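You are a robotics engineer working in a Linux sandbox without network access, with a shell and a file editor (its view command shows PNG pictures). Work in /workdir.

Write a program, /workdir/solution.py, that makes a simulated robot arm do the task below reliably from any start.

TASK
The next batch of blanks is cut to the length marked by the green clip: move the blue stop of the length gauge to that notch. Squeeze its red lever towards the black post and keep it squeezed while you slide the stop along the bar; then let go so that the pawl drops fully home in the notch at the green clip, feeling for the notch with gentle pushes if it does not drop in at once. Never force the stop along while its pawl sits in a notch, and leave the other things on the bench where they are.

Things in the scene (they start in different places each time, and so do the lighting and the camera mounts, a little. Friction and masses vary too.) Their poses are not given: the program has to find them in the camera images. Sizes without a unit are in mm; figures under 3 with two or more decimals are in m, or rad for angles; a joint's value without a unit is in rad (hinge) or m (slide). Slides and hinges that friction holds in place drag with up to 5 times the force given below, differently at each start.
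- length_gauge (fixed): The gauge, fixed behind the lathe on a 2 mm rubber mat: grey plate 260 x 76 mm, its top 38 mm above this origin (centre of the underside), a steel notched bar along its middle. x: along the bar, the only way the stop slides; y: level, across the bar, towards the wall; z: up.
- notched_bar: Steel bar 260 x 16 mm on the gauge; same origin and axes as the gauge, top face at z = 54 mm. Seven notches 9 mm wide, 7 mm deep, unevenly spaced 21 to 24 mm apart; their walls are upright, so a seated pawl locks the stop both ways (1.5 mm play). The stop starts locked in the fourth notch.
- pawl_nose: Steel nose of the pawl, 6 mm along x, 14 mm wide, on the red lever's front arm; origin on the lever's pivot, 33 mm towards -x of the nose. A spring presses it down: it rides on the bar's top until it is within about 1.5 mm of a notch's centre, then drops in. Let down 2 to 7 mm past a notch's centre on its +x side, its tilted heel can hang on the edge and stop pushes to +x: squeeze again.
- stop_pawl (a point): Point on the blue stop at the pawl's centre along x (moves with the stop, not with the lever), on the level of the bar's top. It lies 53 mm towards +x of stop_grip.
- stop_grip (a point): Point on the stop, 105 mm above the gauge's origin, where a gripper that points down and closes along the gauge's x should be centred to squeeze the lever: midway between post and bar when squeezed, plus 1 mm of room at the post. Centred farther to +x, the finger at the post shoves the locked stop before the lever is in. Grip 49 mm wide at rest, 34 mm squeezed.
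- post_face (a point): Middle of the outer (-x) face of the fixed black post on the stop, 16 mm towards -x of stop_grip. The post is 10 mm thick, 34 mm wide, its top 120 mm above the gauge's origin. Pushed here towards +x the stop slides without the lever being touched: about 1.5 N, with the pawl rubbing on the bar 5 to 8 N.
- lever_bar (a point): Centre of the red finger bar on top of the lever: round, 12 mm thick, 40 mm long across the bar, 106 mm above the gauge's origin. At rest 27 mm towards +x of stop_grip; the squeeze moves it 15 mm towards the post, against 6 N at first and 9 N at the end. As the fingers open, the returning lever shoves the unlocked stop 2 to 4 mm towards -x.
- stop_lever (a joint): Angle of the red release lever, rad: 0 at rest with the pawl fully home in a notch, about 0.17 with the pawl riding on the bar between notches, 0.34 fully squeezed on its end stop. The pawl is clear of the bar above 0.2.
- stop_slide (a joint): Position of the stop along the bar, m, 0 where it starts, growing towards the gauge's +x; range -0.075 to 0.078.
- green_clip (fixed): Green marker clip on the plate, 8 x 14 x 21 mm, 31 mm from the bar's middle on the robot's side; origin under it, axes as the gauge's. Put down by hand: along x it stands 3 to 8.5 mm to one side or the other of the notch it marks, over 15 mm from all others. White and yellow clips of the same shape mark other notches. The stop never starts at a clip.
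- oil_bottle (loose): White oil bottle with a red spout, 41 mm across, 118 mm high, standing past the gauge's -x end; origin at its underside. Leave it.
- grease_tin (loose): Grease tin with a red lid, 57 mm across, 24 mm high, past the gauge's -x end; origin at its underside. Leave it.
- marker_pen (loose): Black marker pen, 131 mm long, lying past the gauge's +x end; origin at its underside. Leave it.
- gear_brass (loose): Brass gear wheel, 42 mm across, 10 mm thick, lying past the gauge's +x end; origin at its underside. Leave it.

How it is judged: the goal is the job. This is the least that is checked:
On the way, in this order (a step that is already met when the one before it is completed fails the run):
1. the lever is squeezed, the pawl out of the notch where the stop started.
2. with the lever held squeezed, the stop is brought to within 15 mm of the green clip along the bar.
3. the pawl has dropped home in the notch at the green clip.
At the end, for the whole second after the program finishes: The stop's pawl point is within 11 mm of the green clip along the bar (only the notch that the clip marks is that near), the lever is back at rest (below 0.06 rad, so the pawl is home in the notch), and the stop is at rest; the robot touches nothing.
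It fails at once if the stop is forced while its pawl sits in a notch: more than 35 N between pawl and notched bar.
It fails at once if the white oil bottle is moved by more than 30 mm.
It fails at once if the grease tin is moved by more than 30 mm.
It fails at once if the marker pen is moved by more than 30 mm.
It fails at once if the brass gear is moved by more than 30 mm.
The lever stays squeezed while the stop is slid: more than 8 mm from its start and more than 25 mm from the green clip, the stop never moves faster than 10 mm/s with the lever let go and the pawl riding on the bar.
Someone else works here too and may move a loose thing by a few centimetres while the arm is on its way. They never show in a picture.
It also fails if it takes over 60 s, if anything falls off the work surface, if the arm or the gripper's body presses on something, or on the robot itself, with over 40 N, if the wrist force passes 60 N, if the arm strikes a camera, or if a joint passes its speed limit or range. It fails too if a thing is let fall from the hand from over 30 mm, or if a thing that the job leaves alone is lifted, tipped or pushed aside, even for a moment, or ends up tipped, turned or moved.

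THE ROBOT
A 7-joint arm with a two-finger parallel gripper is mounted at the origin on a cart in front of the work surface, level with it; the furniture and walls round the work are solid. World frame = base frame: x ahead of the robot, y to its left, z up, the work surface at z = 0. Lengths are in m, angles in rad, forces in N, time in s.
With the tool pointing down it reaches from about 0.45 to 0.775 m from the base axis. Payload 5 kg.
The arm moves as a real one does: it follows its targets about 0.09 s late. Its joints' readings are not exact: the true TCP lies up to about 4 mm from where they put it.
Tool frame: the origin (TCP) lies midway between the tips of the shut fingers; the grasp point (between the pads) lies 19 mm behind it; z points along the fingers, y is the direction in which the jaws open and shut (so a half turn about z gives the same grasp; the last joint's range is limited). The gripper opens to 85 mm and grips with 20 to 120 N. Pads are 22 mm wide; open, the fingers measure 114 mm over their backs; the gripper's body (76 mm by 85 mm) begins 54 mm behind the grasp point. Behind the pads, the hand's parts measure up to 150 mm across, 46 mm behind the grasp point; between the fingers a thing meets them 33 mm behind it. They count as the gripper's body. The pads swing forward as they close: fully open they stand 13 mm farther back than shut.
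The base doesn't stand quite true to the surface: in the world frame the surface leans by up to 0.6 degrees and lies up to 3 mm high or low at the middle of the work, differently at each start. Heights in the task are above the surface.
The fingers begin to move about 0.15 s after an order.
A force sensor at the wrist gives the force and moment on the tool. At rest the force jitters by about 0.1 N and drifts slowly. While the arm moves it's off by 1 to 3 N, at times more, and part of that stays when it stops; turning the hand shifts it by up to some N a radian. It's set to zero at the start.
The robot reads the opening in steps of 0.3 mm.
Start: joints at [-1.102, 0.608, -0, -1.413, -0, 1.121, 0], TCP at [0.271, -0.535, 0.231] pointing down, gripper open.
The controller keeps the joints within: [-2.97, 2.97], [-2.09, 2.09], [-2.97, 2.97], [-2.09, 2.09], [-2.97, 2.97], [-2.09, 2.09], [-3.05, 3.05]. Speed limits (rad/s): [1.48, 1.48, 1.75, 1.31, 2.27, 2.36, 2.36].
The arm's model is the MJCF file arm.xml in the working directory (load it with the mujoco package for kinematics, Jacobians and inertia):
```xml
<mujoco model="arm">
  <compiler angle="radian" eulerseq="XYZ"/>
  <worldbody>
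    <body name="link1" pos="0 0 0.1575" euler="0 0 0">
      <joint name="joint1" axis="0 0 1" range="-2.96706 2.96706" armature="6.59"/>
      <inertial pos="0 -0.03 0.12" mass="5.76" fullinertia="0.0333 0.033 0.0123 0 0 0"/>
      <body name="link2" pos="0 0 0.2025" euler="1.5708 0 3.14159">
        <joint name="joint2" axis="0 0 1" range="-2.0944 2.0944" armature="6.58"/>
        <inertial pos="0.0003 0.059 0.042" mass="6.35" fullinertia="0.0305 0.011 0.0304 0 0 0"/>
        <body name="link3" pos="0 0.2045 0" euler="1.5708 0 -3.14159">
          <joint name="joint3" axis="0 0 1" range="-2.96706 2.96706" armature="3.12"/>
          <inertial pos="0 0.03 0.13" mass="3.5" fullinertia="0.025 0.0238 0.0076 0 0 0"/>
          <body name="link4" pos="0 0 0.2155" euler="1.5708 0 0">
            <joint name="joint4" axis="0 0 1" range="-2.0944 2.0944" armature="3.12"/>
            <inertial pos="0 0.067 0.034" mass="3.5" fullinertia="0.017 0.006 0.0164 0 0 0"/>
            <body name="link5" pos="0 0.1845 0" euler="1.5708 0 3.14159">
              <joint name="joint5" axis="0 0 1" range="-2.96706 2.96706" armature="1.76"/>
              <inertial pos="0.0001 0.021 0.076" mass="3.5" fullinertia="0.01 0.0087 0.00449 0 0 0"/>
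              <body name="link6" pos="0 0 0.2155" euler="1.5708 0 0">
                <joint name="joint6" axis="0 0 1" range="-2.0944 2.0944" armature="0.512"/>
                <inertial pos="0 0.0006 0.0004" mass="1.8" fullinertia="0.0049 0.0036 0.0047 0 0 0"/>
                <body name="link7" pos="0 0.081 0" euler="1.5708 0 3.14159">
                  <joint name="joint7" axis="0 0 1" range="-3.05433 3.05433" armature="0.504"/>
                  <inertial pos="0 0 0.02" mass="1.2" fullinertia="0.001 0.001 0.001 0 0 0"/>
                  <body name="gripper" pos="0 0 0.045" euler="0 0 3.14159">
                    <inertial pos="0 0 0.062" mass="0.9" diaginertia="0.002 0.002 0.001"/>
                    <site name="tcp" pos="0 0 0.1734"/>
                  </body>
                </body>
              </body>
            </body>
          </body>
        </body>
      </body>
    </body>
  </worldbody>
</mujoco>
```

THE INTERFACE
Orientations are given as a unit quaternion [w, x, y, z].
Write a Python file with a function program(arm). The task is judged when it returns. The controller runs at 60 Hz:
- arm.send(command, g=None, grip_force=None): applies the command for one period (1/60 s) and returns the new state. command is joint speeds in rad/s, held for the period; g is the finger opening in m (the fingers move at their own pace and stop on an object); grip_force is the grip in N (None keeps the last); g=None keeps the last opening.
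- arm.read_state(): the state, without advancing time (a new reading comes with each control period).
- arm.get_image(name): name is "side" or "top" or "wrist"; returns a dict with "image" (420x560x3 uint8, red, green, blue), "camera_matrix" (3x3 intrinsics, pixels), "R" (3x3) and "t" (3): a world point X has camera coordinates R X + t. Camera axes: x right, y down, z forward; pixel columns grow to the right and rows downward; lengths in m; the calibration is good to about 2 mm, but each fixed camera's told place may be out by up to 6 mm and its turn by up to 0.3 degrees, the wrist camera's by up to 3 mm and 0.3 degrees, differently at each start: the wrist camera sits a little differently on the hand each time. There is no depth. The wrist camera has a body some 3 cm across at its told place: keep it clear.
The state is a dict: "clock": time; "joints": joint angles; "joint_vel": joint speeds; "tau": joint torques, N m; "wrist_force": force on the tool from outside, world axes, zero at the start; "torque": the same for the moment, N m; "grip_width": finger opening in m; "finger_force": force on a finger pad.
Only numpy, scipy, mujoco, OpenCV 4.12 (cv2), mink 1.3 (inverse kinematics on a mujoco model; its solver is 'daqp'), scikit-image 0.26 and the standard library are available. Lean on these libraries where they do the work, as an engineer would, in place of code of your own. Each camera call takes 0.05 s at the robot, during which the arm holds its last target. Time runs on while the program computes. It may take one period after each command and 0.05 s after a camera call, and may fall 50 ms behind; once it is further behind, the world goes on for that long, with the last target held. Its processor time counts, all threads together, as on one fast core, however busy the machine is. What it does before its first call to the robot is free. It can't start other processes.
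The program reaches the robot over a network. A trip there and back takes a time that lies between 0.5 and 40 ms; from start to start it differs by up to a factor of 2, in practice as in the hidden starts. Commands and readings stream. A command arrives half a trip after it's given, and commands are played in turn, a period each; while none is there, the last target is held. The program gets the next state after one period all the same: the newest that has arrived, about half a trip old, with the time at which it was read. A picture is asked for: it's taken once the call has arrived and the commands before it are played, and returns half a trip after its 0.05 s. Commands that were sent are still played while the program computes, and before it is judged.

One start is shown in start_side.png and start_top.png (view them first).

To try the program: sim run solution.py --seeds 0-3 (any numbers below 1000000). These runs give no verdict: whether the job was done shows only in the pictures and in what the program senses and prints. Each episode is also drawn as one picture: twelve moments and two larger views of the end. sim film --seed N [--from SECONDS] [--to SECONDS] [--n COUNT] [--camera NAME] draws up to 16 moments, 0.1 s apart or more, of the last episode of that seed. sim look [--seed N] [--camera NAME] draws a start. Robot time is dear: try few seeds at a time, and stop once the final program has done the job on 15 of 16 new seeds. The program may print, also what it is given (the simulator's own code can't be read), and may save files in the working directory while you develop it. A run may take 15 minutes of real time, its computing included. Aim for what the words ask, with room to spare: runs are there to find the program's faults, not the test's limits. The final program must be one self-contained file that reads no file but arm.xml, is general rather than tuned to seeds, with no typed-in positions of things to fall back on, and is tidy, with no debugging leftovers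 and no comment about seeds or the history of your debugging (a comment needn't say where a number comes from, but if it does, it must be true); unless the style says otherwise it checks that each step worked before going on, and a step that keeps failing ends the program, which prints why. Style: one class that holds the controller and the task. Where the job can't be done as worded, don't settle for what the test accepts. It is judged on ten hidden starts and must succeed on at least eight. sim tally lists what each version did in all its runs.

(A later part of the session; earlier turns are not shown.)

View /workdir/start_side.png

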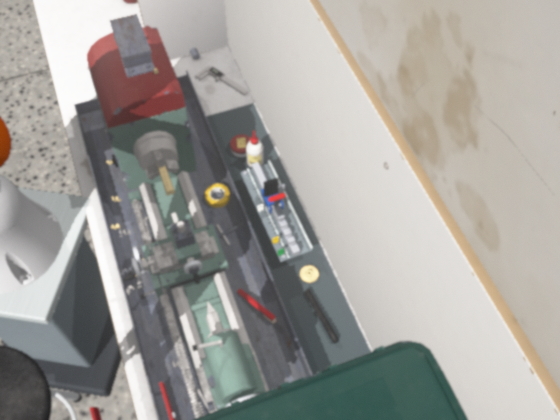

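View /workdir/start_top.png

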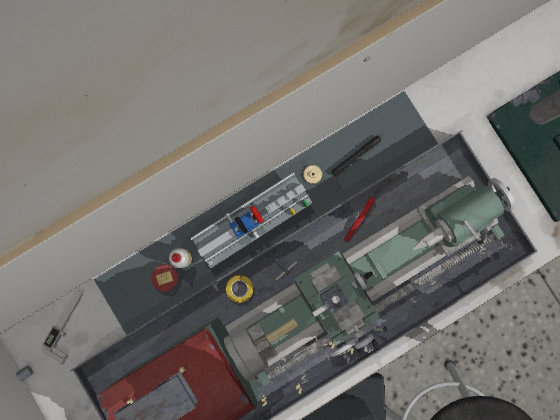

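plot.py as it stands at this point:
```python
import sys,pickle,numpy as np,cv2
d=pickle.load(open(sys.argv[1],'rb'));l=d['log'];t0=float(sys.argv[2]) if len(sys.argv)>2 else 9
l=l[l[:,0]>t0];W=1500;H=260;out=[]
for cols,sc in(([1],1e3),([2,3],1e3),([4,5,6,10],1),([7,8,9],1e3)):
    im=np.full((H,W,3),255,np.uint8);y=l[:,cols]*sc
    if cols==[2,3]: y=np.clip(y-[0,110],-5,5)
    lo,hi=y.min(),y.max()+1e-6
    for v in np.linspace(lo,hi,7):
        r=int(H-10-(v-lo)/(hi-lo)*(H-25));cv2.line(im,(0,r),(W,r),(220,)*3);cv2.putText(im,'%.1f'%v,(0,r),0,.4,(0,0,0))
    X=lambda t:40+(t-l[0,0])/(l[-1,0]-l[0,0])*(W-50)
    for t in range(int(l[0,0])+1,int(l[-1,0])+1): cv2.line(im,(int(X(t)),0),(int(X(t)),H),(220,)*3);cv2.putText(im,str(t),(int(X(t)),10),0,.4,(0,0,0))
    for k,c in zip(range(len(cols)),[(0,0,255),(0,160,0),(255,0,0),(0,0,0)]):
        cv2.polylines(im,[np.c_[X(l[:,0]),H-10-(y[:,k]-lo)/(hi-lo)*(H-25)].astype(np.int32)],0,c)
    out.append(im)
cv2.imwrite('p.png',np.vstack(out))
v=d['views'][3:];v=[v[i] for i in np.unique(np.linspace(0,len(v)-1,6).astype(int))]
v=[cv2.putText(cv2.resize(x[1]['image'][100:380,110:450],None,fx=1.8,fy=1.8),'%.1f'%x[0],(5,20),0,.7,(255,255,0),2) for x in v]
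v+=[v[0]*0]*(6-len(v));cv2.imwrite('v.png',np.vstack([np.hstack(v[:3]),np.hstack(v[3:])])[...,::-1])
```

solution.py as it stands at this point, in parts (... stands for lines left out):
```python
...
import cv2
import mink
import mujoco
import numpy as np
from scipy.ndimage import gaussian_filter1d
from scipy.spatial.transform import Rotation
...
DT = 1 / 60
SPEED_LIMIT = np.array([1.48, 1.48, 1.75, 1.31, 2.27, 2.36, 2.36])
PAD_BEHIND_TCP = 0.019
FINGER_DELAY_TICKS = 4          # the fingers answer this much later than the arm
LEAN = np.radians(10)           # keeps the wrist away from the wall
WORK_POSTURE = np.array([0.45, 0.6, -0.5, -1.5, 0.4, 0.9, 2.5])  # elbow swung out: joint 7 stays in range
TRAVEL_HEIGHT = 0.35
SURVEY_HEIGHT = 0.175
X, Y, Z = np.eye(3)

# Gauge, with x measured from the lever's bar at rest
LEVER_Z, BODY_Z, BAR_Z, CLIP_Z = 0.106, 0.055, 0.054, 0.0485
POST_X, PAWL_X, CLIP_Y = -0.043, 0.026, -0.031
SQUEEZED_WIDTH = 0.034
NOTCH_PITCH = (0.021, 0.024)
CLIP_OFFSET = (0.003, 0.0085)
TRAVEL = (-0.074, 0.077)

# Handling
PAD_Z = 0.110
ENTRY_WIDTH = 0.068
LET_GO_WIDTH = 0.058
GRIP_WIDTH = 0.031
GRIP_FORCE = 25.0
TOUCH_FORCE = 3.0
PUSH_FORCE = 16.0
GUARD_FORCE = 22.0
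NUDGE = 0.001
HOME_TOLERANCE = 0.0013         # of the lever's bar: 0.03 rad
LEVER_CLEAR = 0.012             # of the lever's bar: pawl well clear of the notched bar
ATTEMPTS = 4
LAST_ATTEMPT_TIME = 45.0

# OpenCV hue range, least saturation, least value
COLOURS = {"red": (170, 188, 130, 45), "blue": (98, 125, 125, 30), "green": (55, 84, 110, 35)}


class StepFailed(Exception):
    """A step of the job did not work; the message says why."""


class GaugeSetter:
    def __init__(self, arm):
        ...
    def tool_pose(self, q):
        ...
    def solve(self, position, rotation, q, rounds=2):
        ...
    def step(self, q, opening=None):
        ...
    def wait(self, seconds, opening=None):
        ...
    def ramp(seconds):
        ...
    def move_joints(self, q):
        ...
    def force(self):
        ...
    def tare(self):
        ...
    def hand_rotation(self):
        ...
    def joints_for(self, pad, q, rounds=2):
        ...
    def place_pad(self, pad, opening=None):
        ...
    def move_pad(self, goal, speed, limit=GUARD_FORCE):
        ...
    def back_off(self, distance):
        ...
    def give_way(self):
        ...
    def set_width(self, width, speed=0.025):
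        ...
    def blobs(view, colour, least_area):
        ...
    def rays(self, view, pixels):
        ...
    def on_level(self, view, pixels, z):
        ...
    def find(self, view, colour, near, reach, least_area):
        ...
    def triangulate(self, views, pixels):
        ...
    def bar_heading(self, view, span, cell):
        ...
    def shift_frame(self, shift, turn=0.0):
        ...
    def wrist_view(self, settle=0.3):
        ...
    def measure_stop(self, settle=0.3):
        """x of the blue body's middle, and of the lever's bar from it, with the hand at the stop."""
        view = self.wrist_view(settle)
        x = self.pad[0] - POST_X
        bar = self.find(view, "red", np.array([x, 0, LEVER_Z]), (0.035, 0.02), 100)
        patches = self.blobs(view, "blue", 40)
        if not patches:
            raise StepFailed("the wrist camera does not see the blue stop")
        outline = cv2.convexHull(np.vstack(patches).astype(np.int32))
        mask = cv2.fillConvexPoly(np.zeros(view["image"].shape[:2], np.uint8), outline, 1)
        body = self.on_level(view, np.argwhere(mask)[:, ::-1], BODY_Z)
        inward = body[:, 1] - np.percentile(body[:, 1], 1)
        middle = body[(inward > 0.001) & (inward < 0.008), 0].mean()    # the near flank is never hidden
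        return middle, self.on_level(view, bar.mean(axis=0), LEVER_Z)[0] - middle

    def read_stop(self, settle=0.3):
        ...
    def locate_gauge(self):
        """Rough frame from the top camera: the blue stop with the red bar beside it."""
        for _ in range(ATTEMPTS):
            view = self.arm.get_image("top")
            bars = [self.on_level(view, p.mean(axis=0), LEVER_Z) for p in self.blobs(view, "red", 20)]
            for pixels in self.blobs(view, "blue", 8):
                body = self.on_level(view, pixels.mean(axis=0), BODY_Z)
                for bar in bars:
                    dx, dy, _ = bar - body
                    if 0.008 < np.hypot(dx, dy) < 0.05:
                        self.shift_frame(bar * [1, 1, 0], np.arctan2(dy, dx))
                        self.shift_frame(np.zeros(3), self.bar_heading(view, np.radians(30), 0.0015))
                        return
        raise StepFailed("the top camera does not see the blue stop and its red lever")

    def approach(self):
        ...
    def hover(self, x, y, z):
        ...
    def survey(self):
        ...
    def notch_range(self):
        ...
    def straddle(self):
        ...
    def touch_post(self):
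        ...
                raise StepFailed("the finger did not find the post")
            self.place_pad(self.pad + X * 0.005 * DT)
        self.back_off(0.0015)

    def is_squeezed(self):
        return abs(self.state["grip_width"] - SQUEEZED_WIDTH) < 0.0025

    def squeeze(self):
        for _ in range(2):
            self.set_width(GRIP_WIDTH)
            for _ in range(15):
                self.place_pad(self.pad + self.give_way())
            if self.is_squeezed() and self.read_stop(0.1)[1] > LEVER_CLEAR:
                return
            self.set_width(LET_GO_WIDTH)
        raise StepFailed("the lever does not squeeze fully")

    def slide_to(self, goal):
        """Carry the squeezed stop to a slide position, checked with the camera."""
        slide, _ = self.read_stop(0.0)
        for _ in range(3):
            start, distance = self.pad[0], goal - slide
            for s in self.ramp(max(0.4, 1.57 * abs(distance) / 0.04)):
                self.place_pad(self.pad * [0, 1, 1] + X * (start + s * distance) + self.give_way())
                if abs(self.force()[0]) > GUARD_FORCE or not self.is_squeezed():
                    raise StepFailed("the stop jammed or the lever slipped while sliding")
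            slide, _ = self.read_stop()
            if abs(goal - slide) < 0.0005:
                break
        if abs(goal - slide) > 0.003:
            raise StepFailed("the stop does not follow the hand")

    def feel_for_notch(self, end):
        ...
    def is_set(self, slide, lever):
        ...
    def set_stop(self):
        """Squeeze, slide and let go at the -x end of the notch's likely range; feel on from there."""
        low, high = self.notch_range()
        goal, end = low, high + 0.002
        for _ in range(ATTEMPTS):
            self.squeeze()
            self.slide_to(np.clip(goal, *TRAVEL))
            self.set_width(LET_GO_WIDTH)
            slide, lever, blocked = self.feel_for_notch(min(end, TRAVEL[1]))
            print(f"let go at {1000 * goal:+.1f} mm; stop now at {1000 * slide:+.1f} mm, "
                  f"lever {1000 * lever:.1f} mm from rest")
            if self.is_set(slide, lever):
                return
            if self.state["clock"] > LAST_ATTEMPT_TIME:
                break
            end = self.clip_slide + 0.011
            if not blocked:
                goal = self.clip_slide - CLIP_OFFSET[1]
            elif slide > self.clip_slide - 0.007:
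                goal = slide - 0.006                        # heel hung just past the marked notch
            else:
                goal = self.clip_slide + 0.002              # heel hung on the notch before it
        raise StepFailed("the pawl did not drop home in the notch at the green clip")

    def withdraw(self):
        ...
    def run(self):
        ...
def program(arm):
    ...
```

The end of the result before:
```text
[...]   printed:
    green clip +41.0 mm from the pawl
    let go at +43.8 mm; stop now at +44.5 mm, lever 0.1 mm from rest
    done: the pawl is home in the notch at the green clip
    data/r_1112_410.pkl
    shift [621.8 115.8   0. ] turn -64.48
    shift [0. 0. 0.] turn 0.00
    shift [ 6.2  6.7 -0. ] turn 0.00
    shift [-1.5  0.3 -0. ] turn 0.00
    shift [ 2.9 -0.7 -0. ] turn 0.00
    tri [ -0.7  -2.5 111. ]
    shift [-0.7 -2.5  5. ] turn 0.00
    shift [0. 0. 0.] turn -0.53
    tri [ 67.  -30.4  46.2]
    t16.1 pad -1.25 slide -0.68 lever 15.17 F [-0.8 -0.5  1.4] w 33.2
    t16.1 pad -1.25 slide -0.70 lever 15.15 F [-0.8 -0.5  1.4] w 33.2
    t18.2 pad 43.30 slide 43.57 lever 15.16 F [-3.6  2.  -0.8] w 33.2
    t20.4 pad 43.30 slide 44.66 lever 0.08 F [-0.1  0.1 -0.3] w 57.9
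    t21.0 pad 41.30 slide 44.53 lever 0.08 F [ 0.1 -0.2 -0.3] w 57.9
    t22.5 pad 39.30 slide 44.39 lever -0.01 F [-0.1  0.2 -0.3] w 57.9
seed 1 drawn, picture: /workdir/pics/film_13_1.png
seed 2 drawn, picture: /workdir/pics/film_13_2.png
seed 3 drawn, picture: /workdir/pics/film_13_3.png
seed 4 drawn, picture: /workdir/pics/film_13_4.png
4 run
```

```bash
cd /workdir; cat > m.py <<'E'
import pickle,sys,numpy as np
from solution import *
out=[]
for f in sys.argv[1:]:
    d=pickle.load(open(f,'rb'));row=[]
    for i in(3,-2,-1):
        v=d['views'][i][1];im=v['image'].copy();P=GaugeSetter.blobs(v,'blue',40);print([len(p) for p in P])
        hsv=cv2.cvtColor(im,cv2.COLOR_RGB2HSV);px=P[0];print(np.percentile(hsv[px[:,1],px[:,0]],[5,50,95],axis=0).tolist())
        m=np.zeros(im.shape[:2],np.uint8)
        for p in P:m[p[:,1],p[:,0]]=1
        im=cv2.resize(im,None,fx=3,fy=3,interpolation=cv2.INTER_NEAREST);m=cv2.resize(m,None,fx=3,fy=3,interpolation=0)
        cv2.drawContours(im,cv2.findContours(m,cv2.RETR_LIST,1)[0],-1,(255,0,255),1)
        row.append(im[440:940,620:1220])
    out.append(np.hstack(row))
cv2.imwrite('t.png',np.vstack(out)[...,::-1])
E
python m.py data/r_1413_-485.pkl data/r_1149_407.pkl; python plot.py data/r_1413_-485.pkl
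```

View /workdir/t.png

View /workdir/p.png

```text
[4898]
[[105.0, 132.0, 138.85000000000002], [108.0, 143.0, 158.0], [109.0, 152.0, 247.0]]
[4796]
[[107.0, 132.0, 124.0], [108.0, 145.0, 140.0], [109.0, 158.0, 233.0]]
[2590, 79]
[[107.0, 127.0, 122.0], [108.0, 135.0, 139.0], [109.0, 152.0, 229.0]]
[5150]
[[107.0, 154.0, 86.0], [108.0, 170.0, 109.0], [109.0, 179.0, 215.0]]
[4907]
[[107.0, 151.0, 87.0], [108.0, 170.0, 112.0], [109.0, 178.0, 221.0]]
[3196]
[[107.0, 146.0, 90.0], [108.0, 169.0, 116.0], [109.0, 177.0, 226.0]]
```

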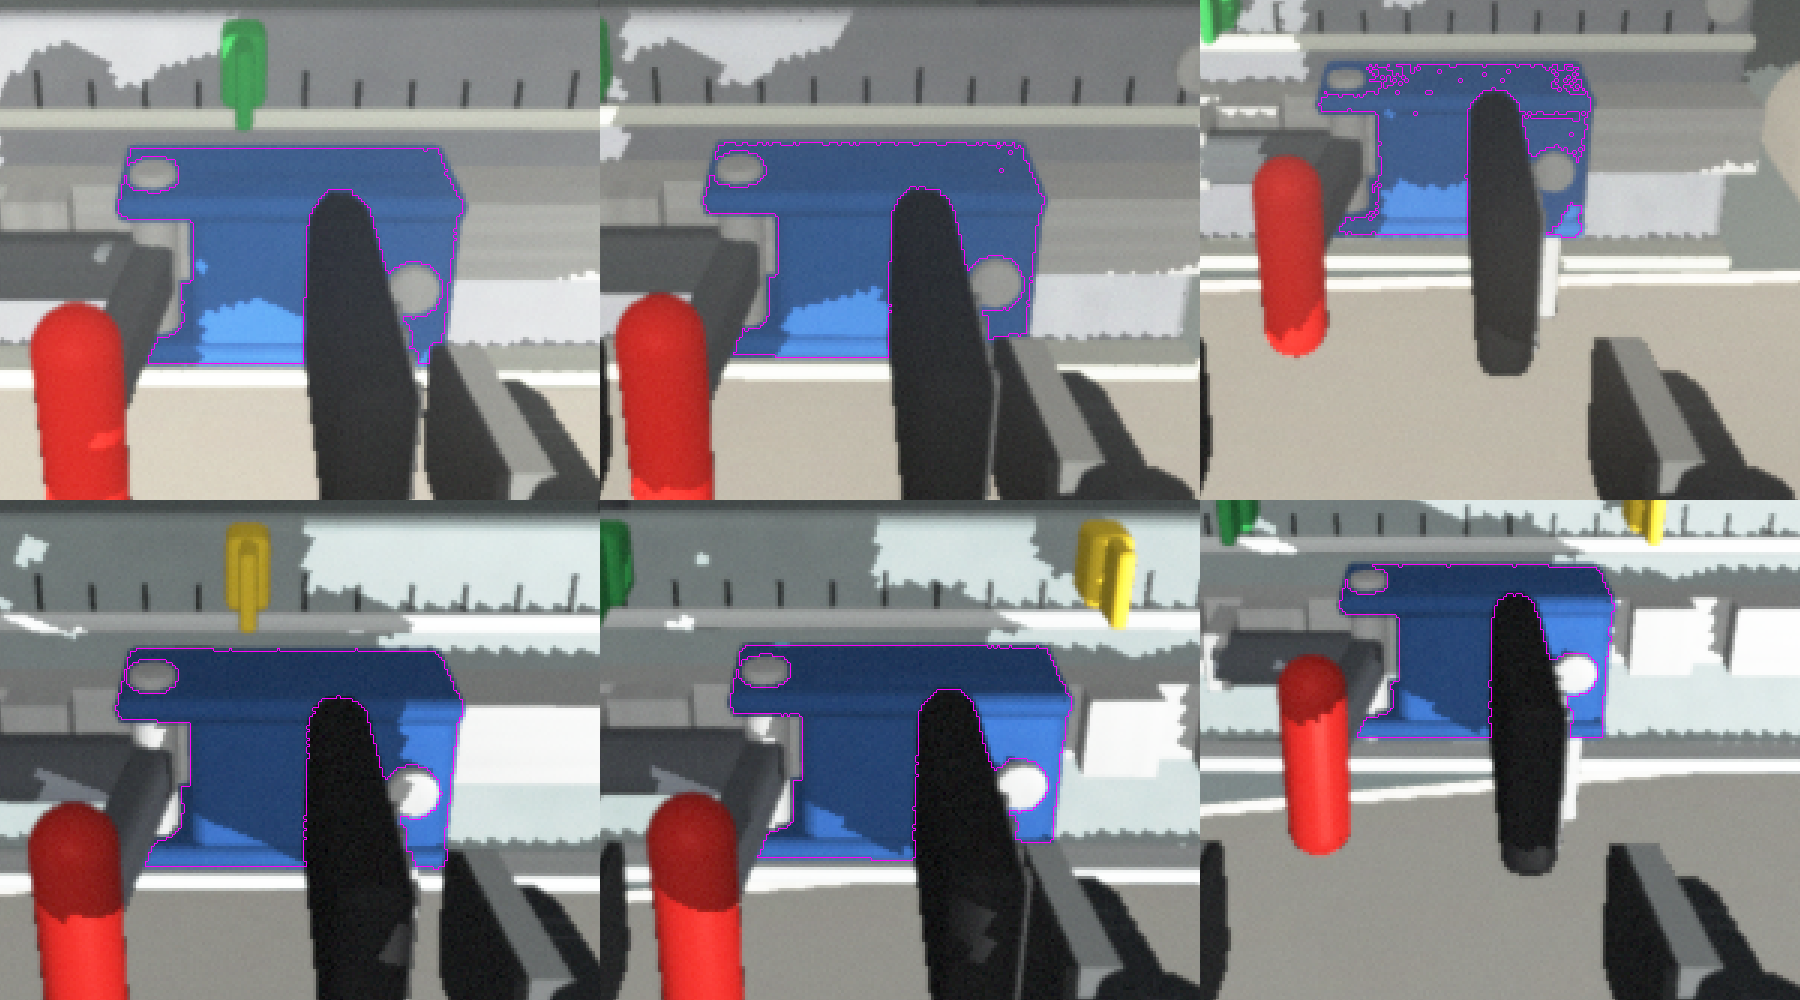

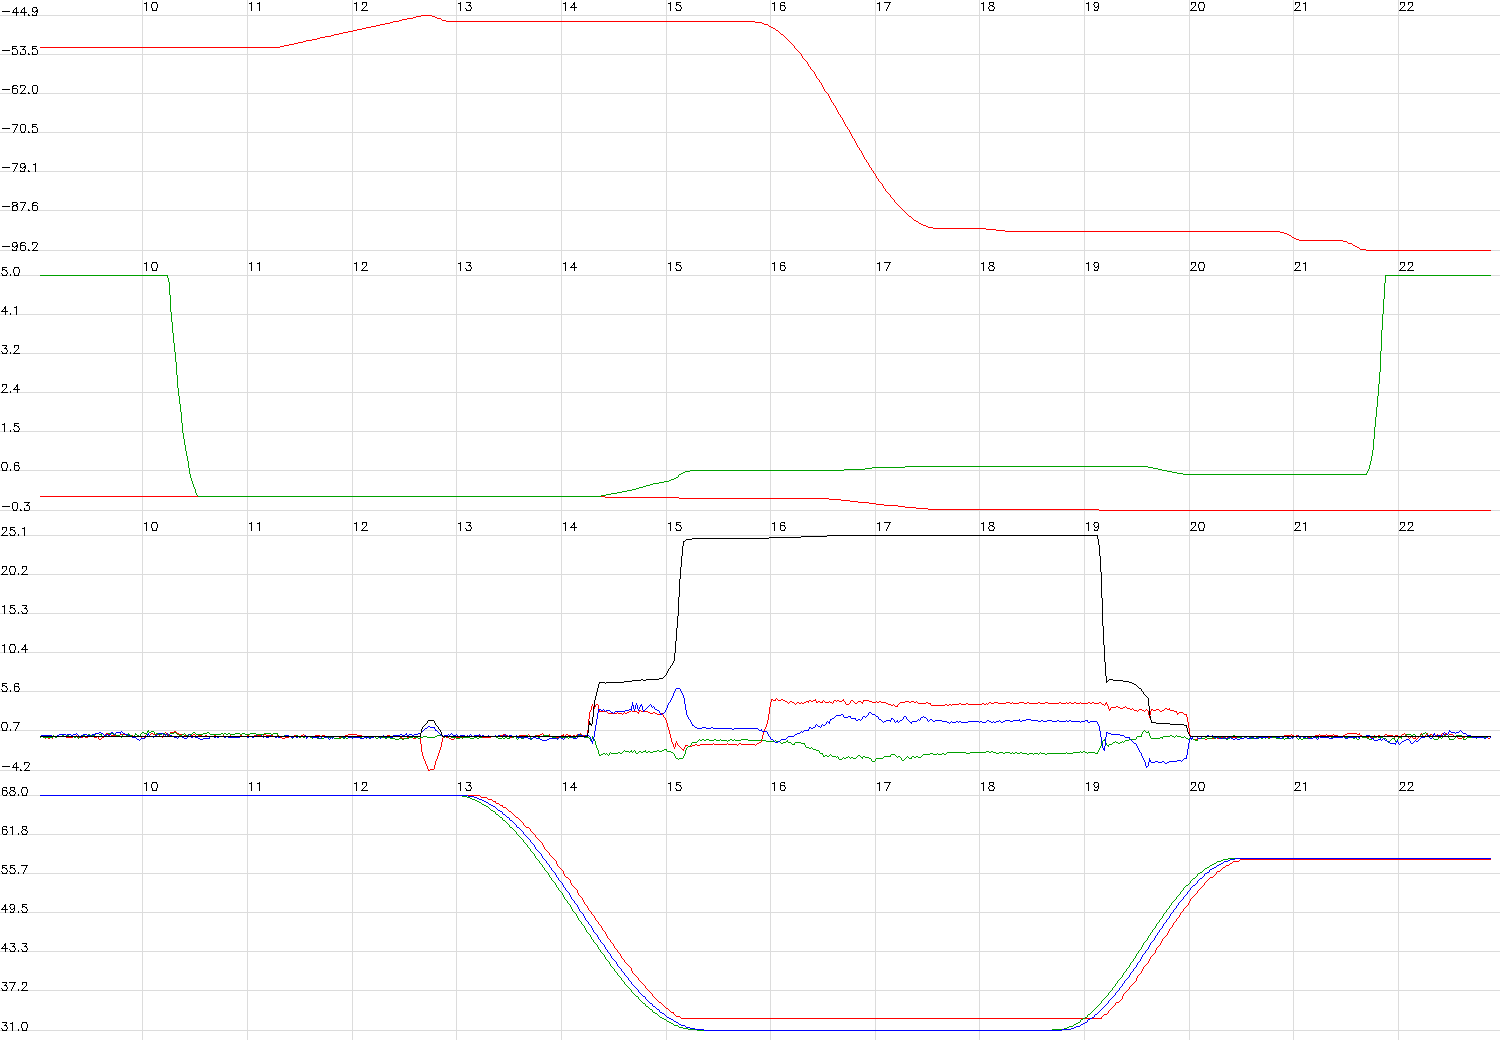

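```bash
cd /workdir; mkdir -p looks; for s in $(seq 10 39); do f=$(sim look --seed $s --camera top | awk '{print $2}'); cp $f looks/top_$s.png; done; cat > st.py <<'E'
import cv2,glob,pickle,numpy as np
def stat(im,lo,hi,name):
    h,s,v=cv2.split(cv2.cvtColor(im,cv2.COLOR_RGB2HSV));r=[]
    for th in(60,80,100,125):
        m=((h.astype(int)-lo)%180<=hi-lo)&(s>th)&(v>35)
        n,l,st,c=cv2.connectedComponentsWithStats(m.astype(np.uint8));o=np.argsort(-st[1:,4])[:3]+1
        r.append(' '.join('%d/%d'%(st[i,4],np.median(s[l==i])) for i in o))
    print(name,' | '.join(r))
T=[]
for f in sorted(glob.glob('looks/*')):
    im=cv2.imread(f)[...,::-1].copy();stat(im,98,125,f);T.append(cv2.resize(im[140:290,170:350],None,fx=1.7,fy=1.7))
cv2.imwrite('t.png',np.vstack([np.hstack(T[i:i+6]) for i in range(0,30,6)])[...,::-1])
for f in sorted(glob.glob('data/r_*')):
    d=pickle.load(open(f,'rb'))
    for i in(0,2,-1):
        im=d['views'][i][1]['image'];stat(im,98,125,'B');stat(im[100:260],55,84,'   G');stat(im[170:300,200:360],170,188,'   R')
E
python st.py
```

View /workdir/t.png

```text
looks/top_10.png 179/148 107/144 | 170/149 99/145 | 162/149 93/145 | 151/149 74/147 1/126
looks/top_11.png 194/166 104/165 | 186/167 99/165 | 182/167 90/166 | 174/167 82/166
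looks/top_12.png 184/171 104/169 | 174/172 93/171 | 169/172 87/171 | 165/172 81/172 1/138
looks/top_13.png 186/150 87/144 | 180/150 82/145 | 170/151 73/146 | 159/151 34/149 30/145
looks/top_14.png 313/164 | 188/165 116/163 | 183/165 108/163 | 169/165 101/164
looks/top_15.png 186/143 106/128 1/93 | 177/143 99/131 1/93 | 167/144 94/132 | 149/144 37/141 24/141
looks/top_16.png 179/172 115/173 | 175/172 111/173 | 164/172 105/174 | 163/172 98/174
looks/top_17.png 182/141 94/137 | 175/141 84/139 | 166/141 80/139 | 148/142 67/140
looks/top_18.png 170/171 116/168 | 161/171 112/169 | 154/171 108/169 | 151/171 98/170
looks/top_19.png 178/153 101/150 1/64 | 175/153 91/150 | 165/153 87/150 | 154/154 77/150
looks/top_20.png 189/166 115/164 | 182/166 105/164 | 174/166 93/166 | 165/166 87/166
looks/top_21.png 178/148 106/125 1/61 | 172/149 94/128 | 162/149 90/129 | 134/151 51/133 1/130
looks/top_22.png 183/171 109/168 1/61 | 173/171 101/168 | 171/171 99/168 | 164/171 86/169
looks/top_23.png 178/166 117/163 | 175/166 108/163 | 170/166 100/164 | 158/167 96/164
looks/top_24.png 187/151 107/140 1/62 | 183/152 98/144 | 171/152 92/146 | 159/153 42/142 38/148
looks/top_25.png 184/139 98/129 | 175/139 88/131 | 165/140 77/133 | 138/141 29/141 25/133
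looks/top_26.png 183/154 114/157 | 175/155 104/158 | 166/156 94/159 | 152/157 88/159
looks/top_27.png 175/172 117/171 1/113 | 168/172 108/172 1/113 | 161/172 103/172 1/113 | 155/172 96/173
looks/top_28.png 200/176 108/173 1/90 | 190/176 102/174 1/90 | 184/176 93/175 | 179/176 87/175
looks/top_29.png 188/168 95/166 | 180/168 88/167 | 177/168 81/167 | 171/168 76/167
looks/top_30.png 301/149 1/62 | 171/152 113/146 | 162/152 96/147 | 155/153 88/147
looks/top_31.png 182/170 117/172 1/65 | 166/171 109/173 | 162/171 105/173 | 160/171 101/174
looks/top_32.png 184/177 119/176 1/66 | 178/177 112/176 1/81 | 172/177 106/177 | 164/177 99/177
looks/top_33.png 198/175 118/174 2/68 | 194/175 108/175 | 188/176 106/175 | 175/176 92/177
looks/top_34.png 177/135 101/118 | 168/136 94/119 | 152/136 82/121 | 134/137 29/134
looks/top_35.png 171/97 97/129 | 162/98 85/132 | 78/133 66/131 2/102 | 49/134 31/134 27/134
looks/top_36.png 178/148 116/143 | 166/149 110/144 | 161/149 100/145 | 146/149 90/147
looks/top_37.png 183/175 106/171 1/62 | 179/175 101/171 | 173/175 89/173 | 169/176 81/173
looks/top_38.png 184/153 120/158 | 174/154 117/158 | 164/154 111/158 | 152/155 101/159
looks/top_39.png 189/171 106/167 1/62 | 184/171 102/168 | 177/172 93/168 | 168/172 92/168
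B 1806/156 2/64 2/64 | 1697/157 1/94 1/83 | 1639/158 | 1444/159 8/142 2/131
   G 171/141 | 159/144 | 149/145 | 132/147
   R 707/189 | 690/189 | 674/189 | 654/189
B 3139/157 3/65 2/61 | 3018/158 1/85 1/85 | 2910/159 | 2722/160 1/126
   G 369/160 | 360/160 | 341/161 | 319/162
   R 1191/192 | 1164/193 | 1137/193 | 1116/193
B 3504/156 3/65 2/64 | 3411/157 1/87 1/83 | 3263/157 | 3144/158
   G 344/150 | 320/151 | 303/152 | 282/153
   R 1414/186 | 1381/186 | 1355/186 | 1328/186
B 1769/168 2/62 2/64 | 1725/168 1/87 1/85 | 1652/169 | 1586/169
   G 181/153 | 170/154 | 154/157 | 147/157
   R 729/202 | 712/202 | 706/202 | 696/203
B 3053/170 2/63 2/64 | 2995/170 1/81 1/81 | 2917/170 | 2772/171
   G 370/163 | 352/164 | 338/164 | 314/165
   R 1175/205 | 1164/205 | 1147/205 | 1127/206
B 3499/169 3/64 2/71 | 3400/169 1/92 1/90 | 3291/169 | 3194/169 13/136
   G 342/162 | 324/162 | 308/162 | 285/163
   R 1427/204 | 1408/204 | 1376/204 | 1356/204
B 1779/119 4/74 1/67 | 1672/122 | 1529/130 | 740/141 52/139 7/131
   G 178/126 | 167/127 | 149/128 | 95/133
   R 736/176 | 714/176 | 695/176 | 674/177
B 3101/137 1/62 1/65 | 2983/137 | 2848/138 | 2544/140 4/129 3/126
   G 257/136 | 254/136 | 233/137 | 196/137
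   R 1210/193 | 1178/194 | 1153/194 | 1117/194
B 3472/133 1/61 1/61 | 3385/133 | 3260/133 | 2590/135 79/143 2/127
   G 339/125 | 323/126 | 297/127 | 161/141 1/127 1/126
   R 1443/190 | 1416/191 | 1386/191 | 1350/191
B 1716/166 1/62 1/62 | 1658/166 | 1606/167 | 1545/167 2/148
   G 190/160 | 180/160 | 166/161 | 153/161
   R 718/200 | 703/200 | 690/200 | 669/200
B 3003/164 2/64 1/67 | 2924/164 | 2845/164 | 2730/165
   G 272/162 | 252/162 | 243/163 | 223/164
   R 1162/203 | 1146/203 | 1133/203 | 1097/203
B 3448/162 1/61 1/61 | 3386/162 | 3287/163 | 3155/163
   G 355/161 | 338/161 | 326/162 | 305/162
   R 1435/202 | 1423/202 | 1394/202 | 1360/202
B 1851/171 6/66 4/67 | 1803/171 1/81 1/85 | 1750/171 | 1650/172 7/140
   G 203/161 | 191/162 | 179/162 | 163/163
   R 745/202 | 738/202 | 727/202 | 707/202
B 3261/171 7/67 4/66 | 3192/171 1/83 1/85 | 3088/171 | 2960/172
   G 478/165 | 458/165 | 439/166 | 419/166
   R 1241/202 | 1222/202 | 1214/202 | 1190/202
B 5290/169 4/63 3/61 | 5215/170 1/81 1/98 | 5101/170 | 4919/170
   G 596/163 | 569/163 | 554/163 | 520/164
   R 1566/202 | 1551/202 | 1538/202 | 1504/202
```

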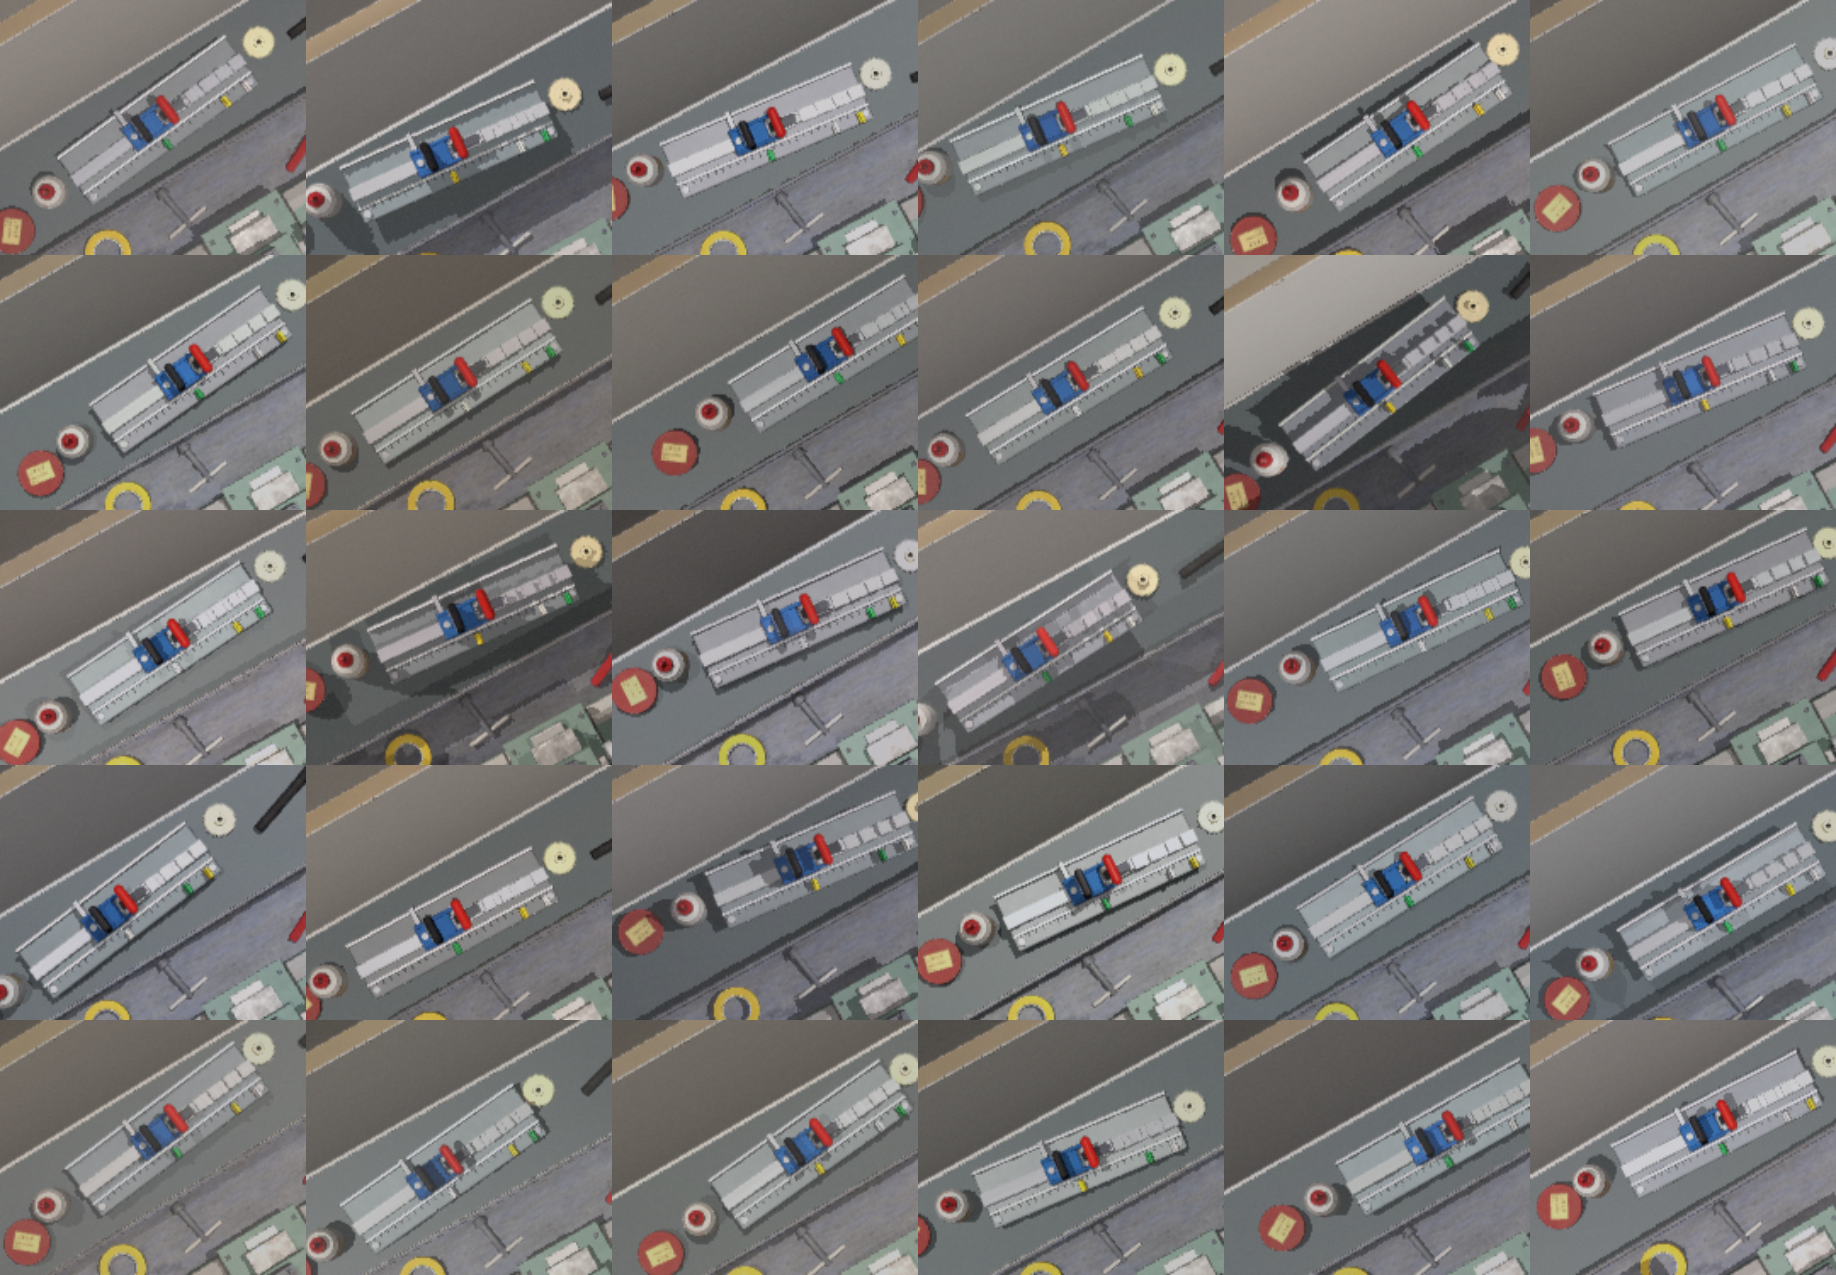

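```bash
cd /workdir; python - <<'E'
s=open('solution.py').read()
def rep(a,b):
    global s
    assert s.count(a)==1,a
    s=s.replace(a,b)
rep('(170, 188, 130, 45), "blue": (98, 125, 125, 30), "green": (55, 84, 110, 35)','(170, 188, 100, 45), "blue": (98, 125, 70, 35), "green": (55, 84, 70, 35)')
rep('''        patches = self.blobs(view, "blue", 40)
        if not patches:
            raise StepFailed("the wrist camera does not see the blue stop")
        outline = cv2.convexHull(np.vstack(patches).astype(np.int32))
''','''        blue = self.find(view, "blue", np.array([x + BODY_X, 0, BODY_Z]), (0.035, 0.03), 1000)
        outline = cv2.convexHull(blue.astype(np.int32))
''')
rep("POST_X, PAWL_X, CLIP_Y = -0.043, 0.026, -0.031","POST_X, BODY_X, PAWL_X, CLIP_Y = -0.043, -0.030, 0.026, -0.031")
rep('self.blobs(view, "blue", 8)','self.blobs(view, "blue", 30)')
rep('''            if self.is_squeezed() and self.read_stop(0.1)[1] > LEVER_CLEAR:
                return
''','''            slide, lever = self.read_stop(0.1)
            if self.is_squeezed() and lever > LEVER_CLEAR:
                return slide
''')
rep("    def squeeze(self):\n",'    def squeeze(self):\n        """Squeeze the lever fully; returns the slide position."""\n')
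rep("def slide_to(self, goal):","def carry(self, slide, goal):")
rep('''        """Carry the squeezed stop to a slide position, checked with the camera."""
        slide, _ = self.read_stop(0.0)
''','''        """Carry the squeezed stop from one slide position to another, checked with the camera."""
''')
rep('''            self.squeeze()
            self.slide_to(np.clip(goal, *TRAVEL))
''','''            self.carry(self.squeeze(), np.clip(goal, *TRAVEL))
''')
open('solution.py','w').write(s)
E
cat solution.py dbg.txt > dev.py; sim run dev.py --seeds 35,20,25 | grep -v -e shift -e tri
cp dev.py dev2.py; cat >> dev2.py <<'E'
Dbg.notch_range=lambda s:(0.0485,0.052)
E
sim run dev2.py --seeds 2 | grep -v -e shift -e tri
```

```text
seed 35: ran (24.81 s)
  peaks (forces smoothed over 0.04 s; joint_speed as a share of its limit): {'wrist_N': 6.38, 'joint_speed': 0.6}
  printed:
    green clip +73.0 mm from the pawl
    let go at +65.3 mm; stop now at +65.3 mm, lever -0.1 mm from rest
    done: the pawl is home in the notch at the green clip
    data/r_1641_730.pkl
    t16.2 pad -0.75 slide -0.72 lever 15.18 F [-0.  -0.4  1. ] w 32.9
    t19.2 pad 65.28 slide 64.84 lever 15.20 F [-3.8  2.1 -2.2] w 32.9
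    t21.3 pad 65.28 slide 65.39 lever -0.05 F [ 0.1  0.1 -0.3] w 57.9
    t21.9 pad 63.28 slide 65.28 lever -0.09 F [ 0.1  0.  -0.2] w 57.9
    t23.4 pad 61.28 slide 65.22 lever -0.06 F [ 0.4 -0.  -0.2] w 57.9
seed 20: ran (24.54 s)
  peaks (forces smoothed over 0.04 s; joint_speed as a share of its limit): {'wrist_N': 7.78, 'joint_speed': 0.6}
  printed:
    green clip +74.9 mm from the pawl
    let go at +66.2 mm; stop now at +66.0 mm, lever -0.1 mm from rest
    done: the pawl is home in the notch at the green clip
    data/r_1315_748.pkl
    t15.9 pad -1.25 slide -0.77 lever 15.27 F [-2.2 -0.3  0.9] w 32.9
    t18.9 pad 65.74 slide 66.13 lever 15.25 F [-3.8  0.9  1.9] w 32.9
    t21.1 pad 65.74 slide 66.14 lever -0.04 F [-0.1 -0.1 -0.1] w 57.9
    t21.7 pad 63.74 slide 65.99 lever -0.13 F [-0.1 -0.1 -0.2] w 57.9
    t23.1 pad 61.74 slide 65.72 lever -0.34 F [ 0.   0.3 -0.4] w 57.9
seed 25: ran (25.31 s)
  peaks (forces smoothed over 0.04 s; joint_speed as a share of its limit): {'wrist_N': 7.04, 'joint_speed': 0.6}
  printed:
    green clip -49.9 mm from the pawl
    let go at -46.7 mm; stop now at -42.7 mm, lever -0.1 mm from rest
    done: the pawl is home in the notch at the green clip
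    data/r_1731_-499.pkl
    t15.8 pad -3.25 slide -0.67 lever 15.25 F [-1.6 -0.3  0.9] w 32.9
    t18.0 pad -49.23 slide -46.14 lever 15.17 F [ 3.9 -2.   1.8] w 32.9
    t18.7 pad -49.74 slide -46.65 lever 15.19 F [ 3.7 -2.1  1.7] w 32.9
    t20.9 pad -49.74 slide -46.96 lever 7.98 F [-0.   0.2  0.1] w 57.9
    t21.3 pad -48.74 slide -46.92 lever 7.99 F [-4.7  0.2  1.4] w 57.9
    t21.8 pad -47.74 slide -42.74 lever -0.12 F [ 0.1 -0.   0. ] w 57.9
    t22.4 pad -49.74 slide -42.75 lever -0.10 F [ 0.3  0.  -0. ] w 57.9
    t23.9 pad -51.74 slide -42.82 lever -0.13 F [ 0.1  0.  -0.1] w 57.9
seed 20 drawn, picture: /workdir/pics/film_16_20.png
seed 25 drawn, picture: /workdir/pics/film_16_25.png
seed 35 drawn, picture: /workdir/pics/film_16_35.png
3 run
seed 2: ran (41.43 s)
  peaks (forces smoothed over 0.04 s; joint_speed as a share of its limit): {'wrist_N': 10.44, 'joint_speed': 0.6}
  printed:
    green clip +40.6 mm from the pawl
    let go at +48.5 mm; stop now at +54.7 mm, lever 8.1 mm from rest
    let go at +32.1 mm; stop now at +45.8 mm, lever 0.1 mm from rest
    done: the pawl is home in the notch at the green clip
    data/r_1149_405.pkl
    t16.2 pad -0.58 slide -0.58 lever 15.19 F [ 0.  -0.4  1.4] w 32.9
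    t18.5 pad 48.50 slide 47.93 lever 15.26 F [-5.3  2.3 -1.8] w 32.9
    t19.2 pad 49.07 slide 48.47 lever 15.26 F [-5.7  2.  -1.4] w 32.9
    t21.4 pad 49.06 slide 48.54 lever 7.45 F [-3.8  2.1 -2.4] w 57.9
    t21.9 pad 50.06 slide 48.74 lever 7.36 F [-9.5  1.8 -0.6] w 57.9
    t22.3 pad 51.06 slide 49.69 lever 7.62 F [-9.6  2.  -0.8] w 57.9
    t22.8 pad 52.06 slide 50.65 lever 7.78 F [-9.8  2.2 -0.9] w 57.9
    t23.3 pad 53.06 slide 51.62 lever 8.07 F [-10.1   2.2  -0.9] w 57.9
    t23.8 pad 54.06 slide 52.93 lever 8.14 F [-7.9  2.5 -1.8] w 57.9
    t24.3 pad 55.06 slide 53.89 lever 8.10 F [-7.7  2.9 -2.1] w 57.9
    t24.8 pad 56.06 slide 54.89 lever 8.10 F [-7.6  2.9 -2.3] w 57.9
    t25.4 pad 54.06 slide 54.72 lever 8.09 F [-0.1  0.1 -0. ] w 57.9
    t27.6 pad 54.06 slide 54.13 lever 15.24 F [ 0.8 -0.7  1.2] w 32.9
    t28.8 pad 31.98 slide 32.61 lever 15.29 F [ 5.5 -2.1  1.7] w 32.9
    t29.5 pad 31.42 slide 32.06 lever 15.28 F [ 5.5 -2.2  1.5] w 32.9
    t31.6 pad 31.42 slide 31.97 lever 8.16 F [-0.1  0.2 -0.1] w 57.9
    t32.1 pad 32.42 slide 31.97 lever 8.15 F [-2.8 -0.   0.5] w 57.9
    t32.6 pad 33.42 slide 32.27 lever 8.05 F [-7.7 -0.1  2. ] w 57.9
    t33.1 pad 34.42 slide 33.23 lever 8.02 F [-7.7 -0.1  1.9] w 57.9
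    t33.6 pad 35.42 slide 34.23 lever 8.02 F [-7.9  0.3  1.7] w 57.9
    t34.1 pad 36.42 slide 35.39 lever 8.17 F [-7.6  0.5  1.5] w 57.9
    t34.5 pad 37.42 slide 36.34 lever 8.14 F [-7.7  0.8  1.1] w 57.9
    t35.0 pad 38.42 slide 37.31 lever 8.11 F [-7.6  1.   0.9] w 57.9
    t35.5 pad 39.42 slide 38.34 lever 8.13 F [-7.6  1.1  0.6] w 57.9
    t36.0 pad 40.42 slide 39.27 lever 8.07 F [-7.5  1.5  0.5] w 57.9
    t36.5 pad 41.42 slide 40.22 lever 8.02 F [-7.8  1.4  0.3] w 57.9
    t37.0 pad 42.42 slide 41.24 lever 8.05 F [-7.8  1.8  0.1] w 57.9
    t37.5 pad 43.42 slide 42.29 lever 8.09 F [-7.8  2.  -0.1] w 57.9
    t37.9 pad 44.42 slide 45.84 lever 0.04 F [-0.2  0.1  0.1] w 57.9
    t38.5 pad 42.42 slide 45.83 lever 0.12 F [-0.1  0.1 -0. ] w 57.9
    t40.0 pad 40.42 slide 45.42 lever -0.01 F [-0.2 -0.1 -0.2] w 57.9
seed 2 drawn, picture: /workdir/pics/film_17_2.png
1 run
```

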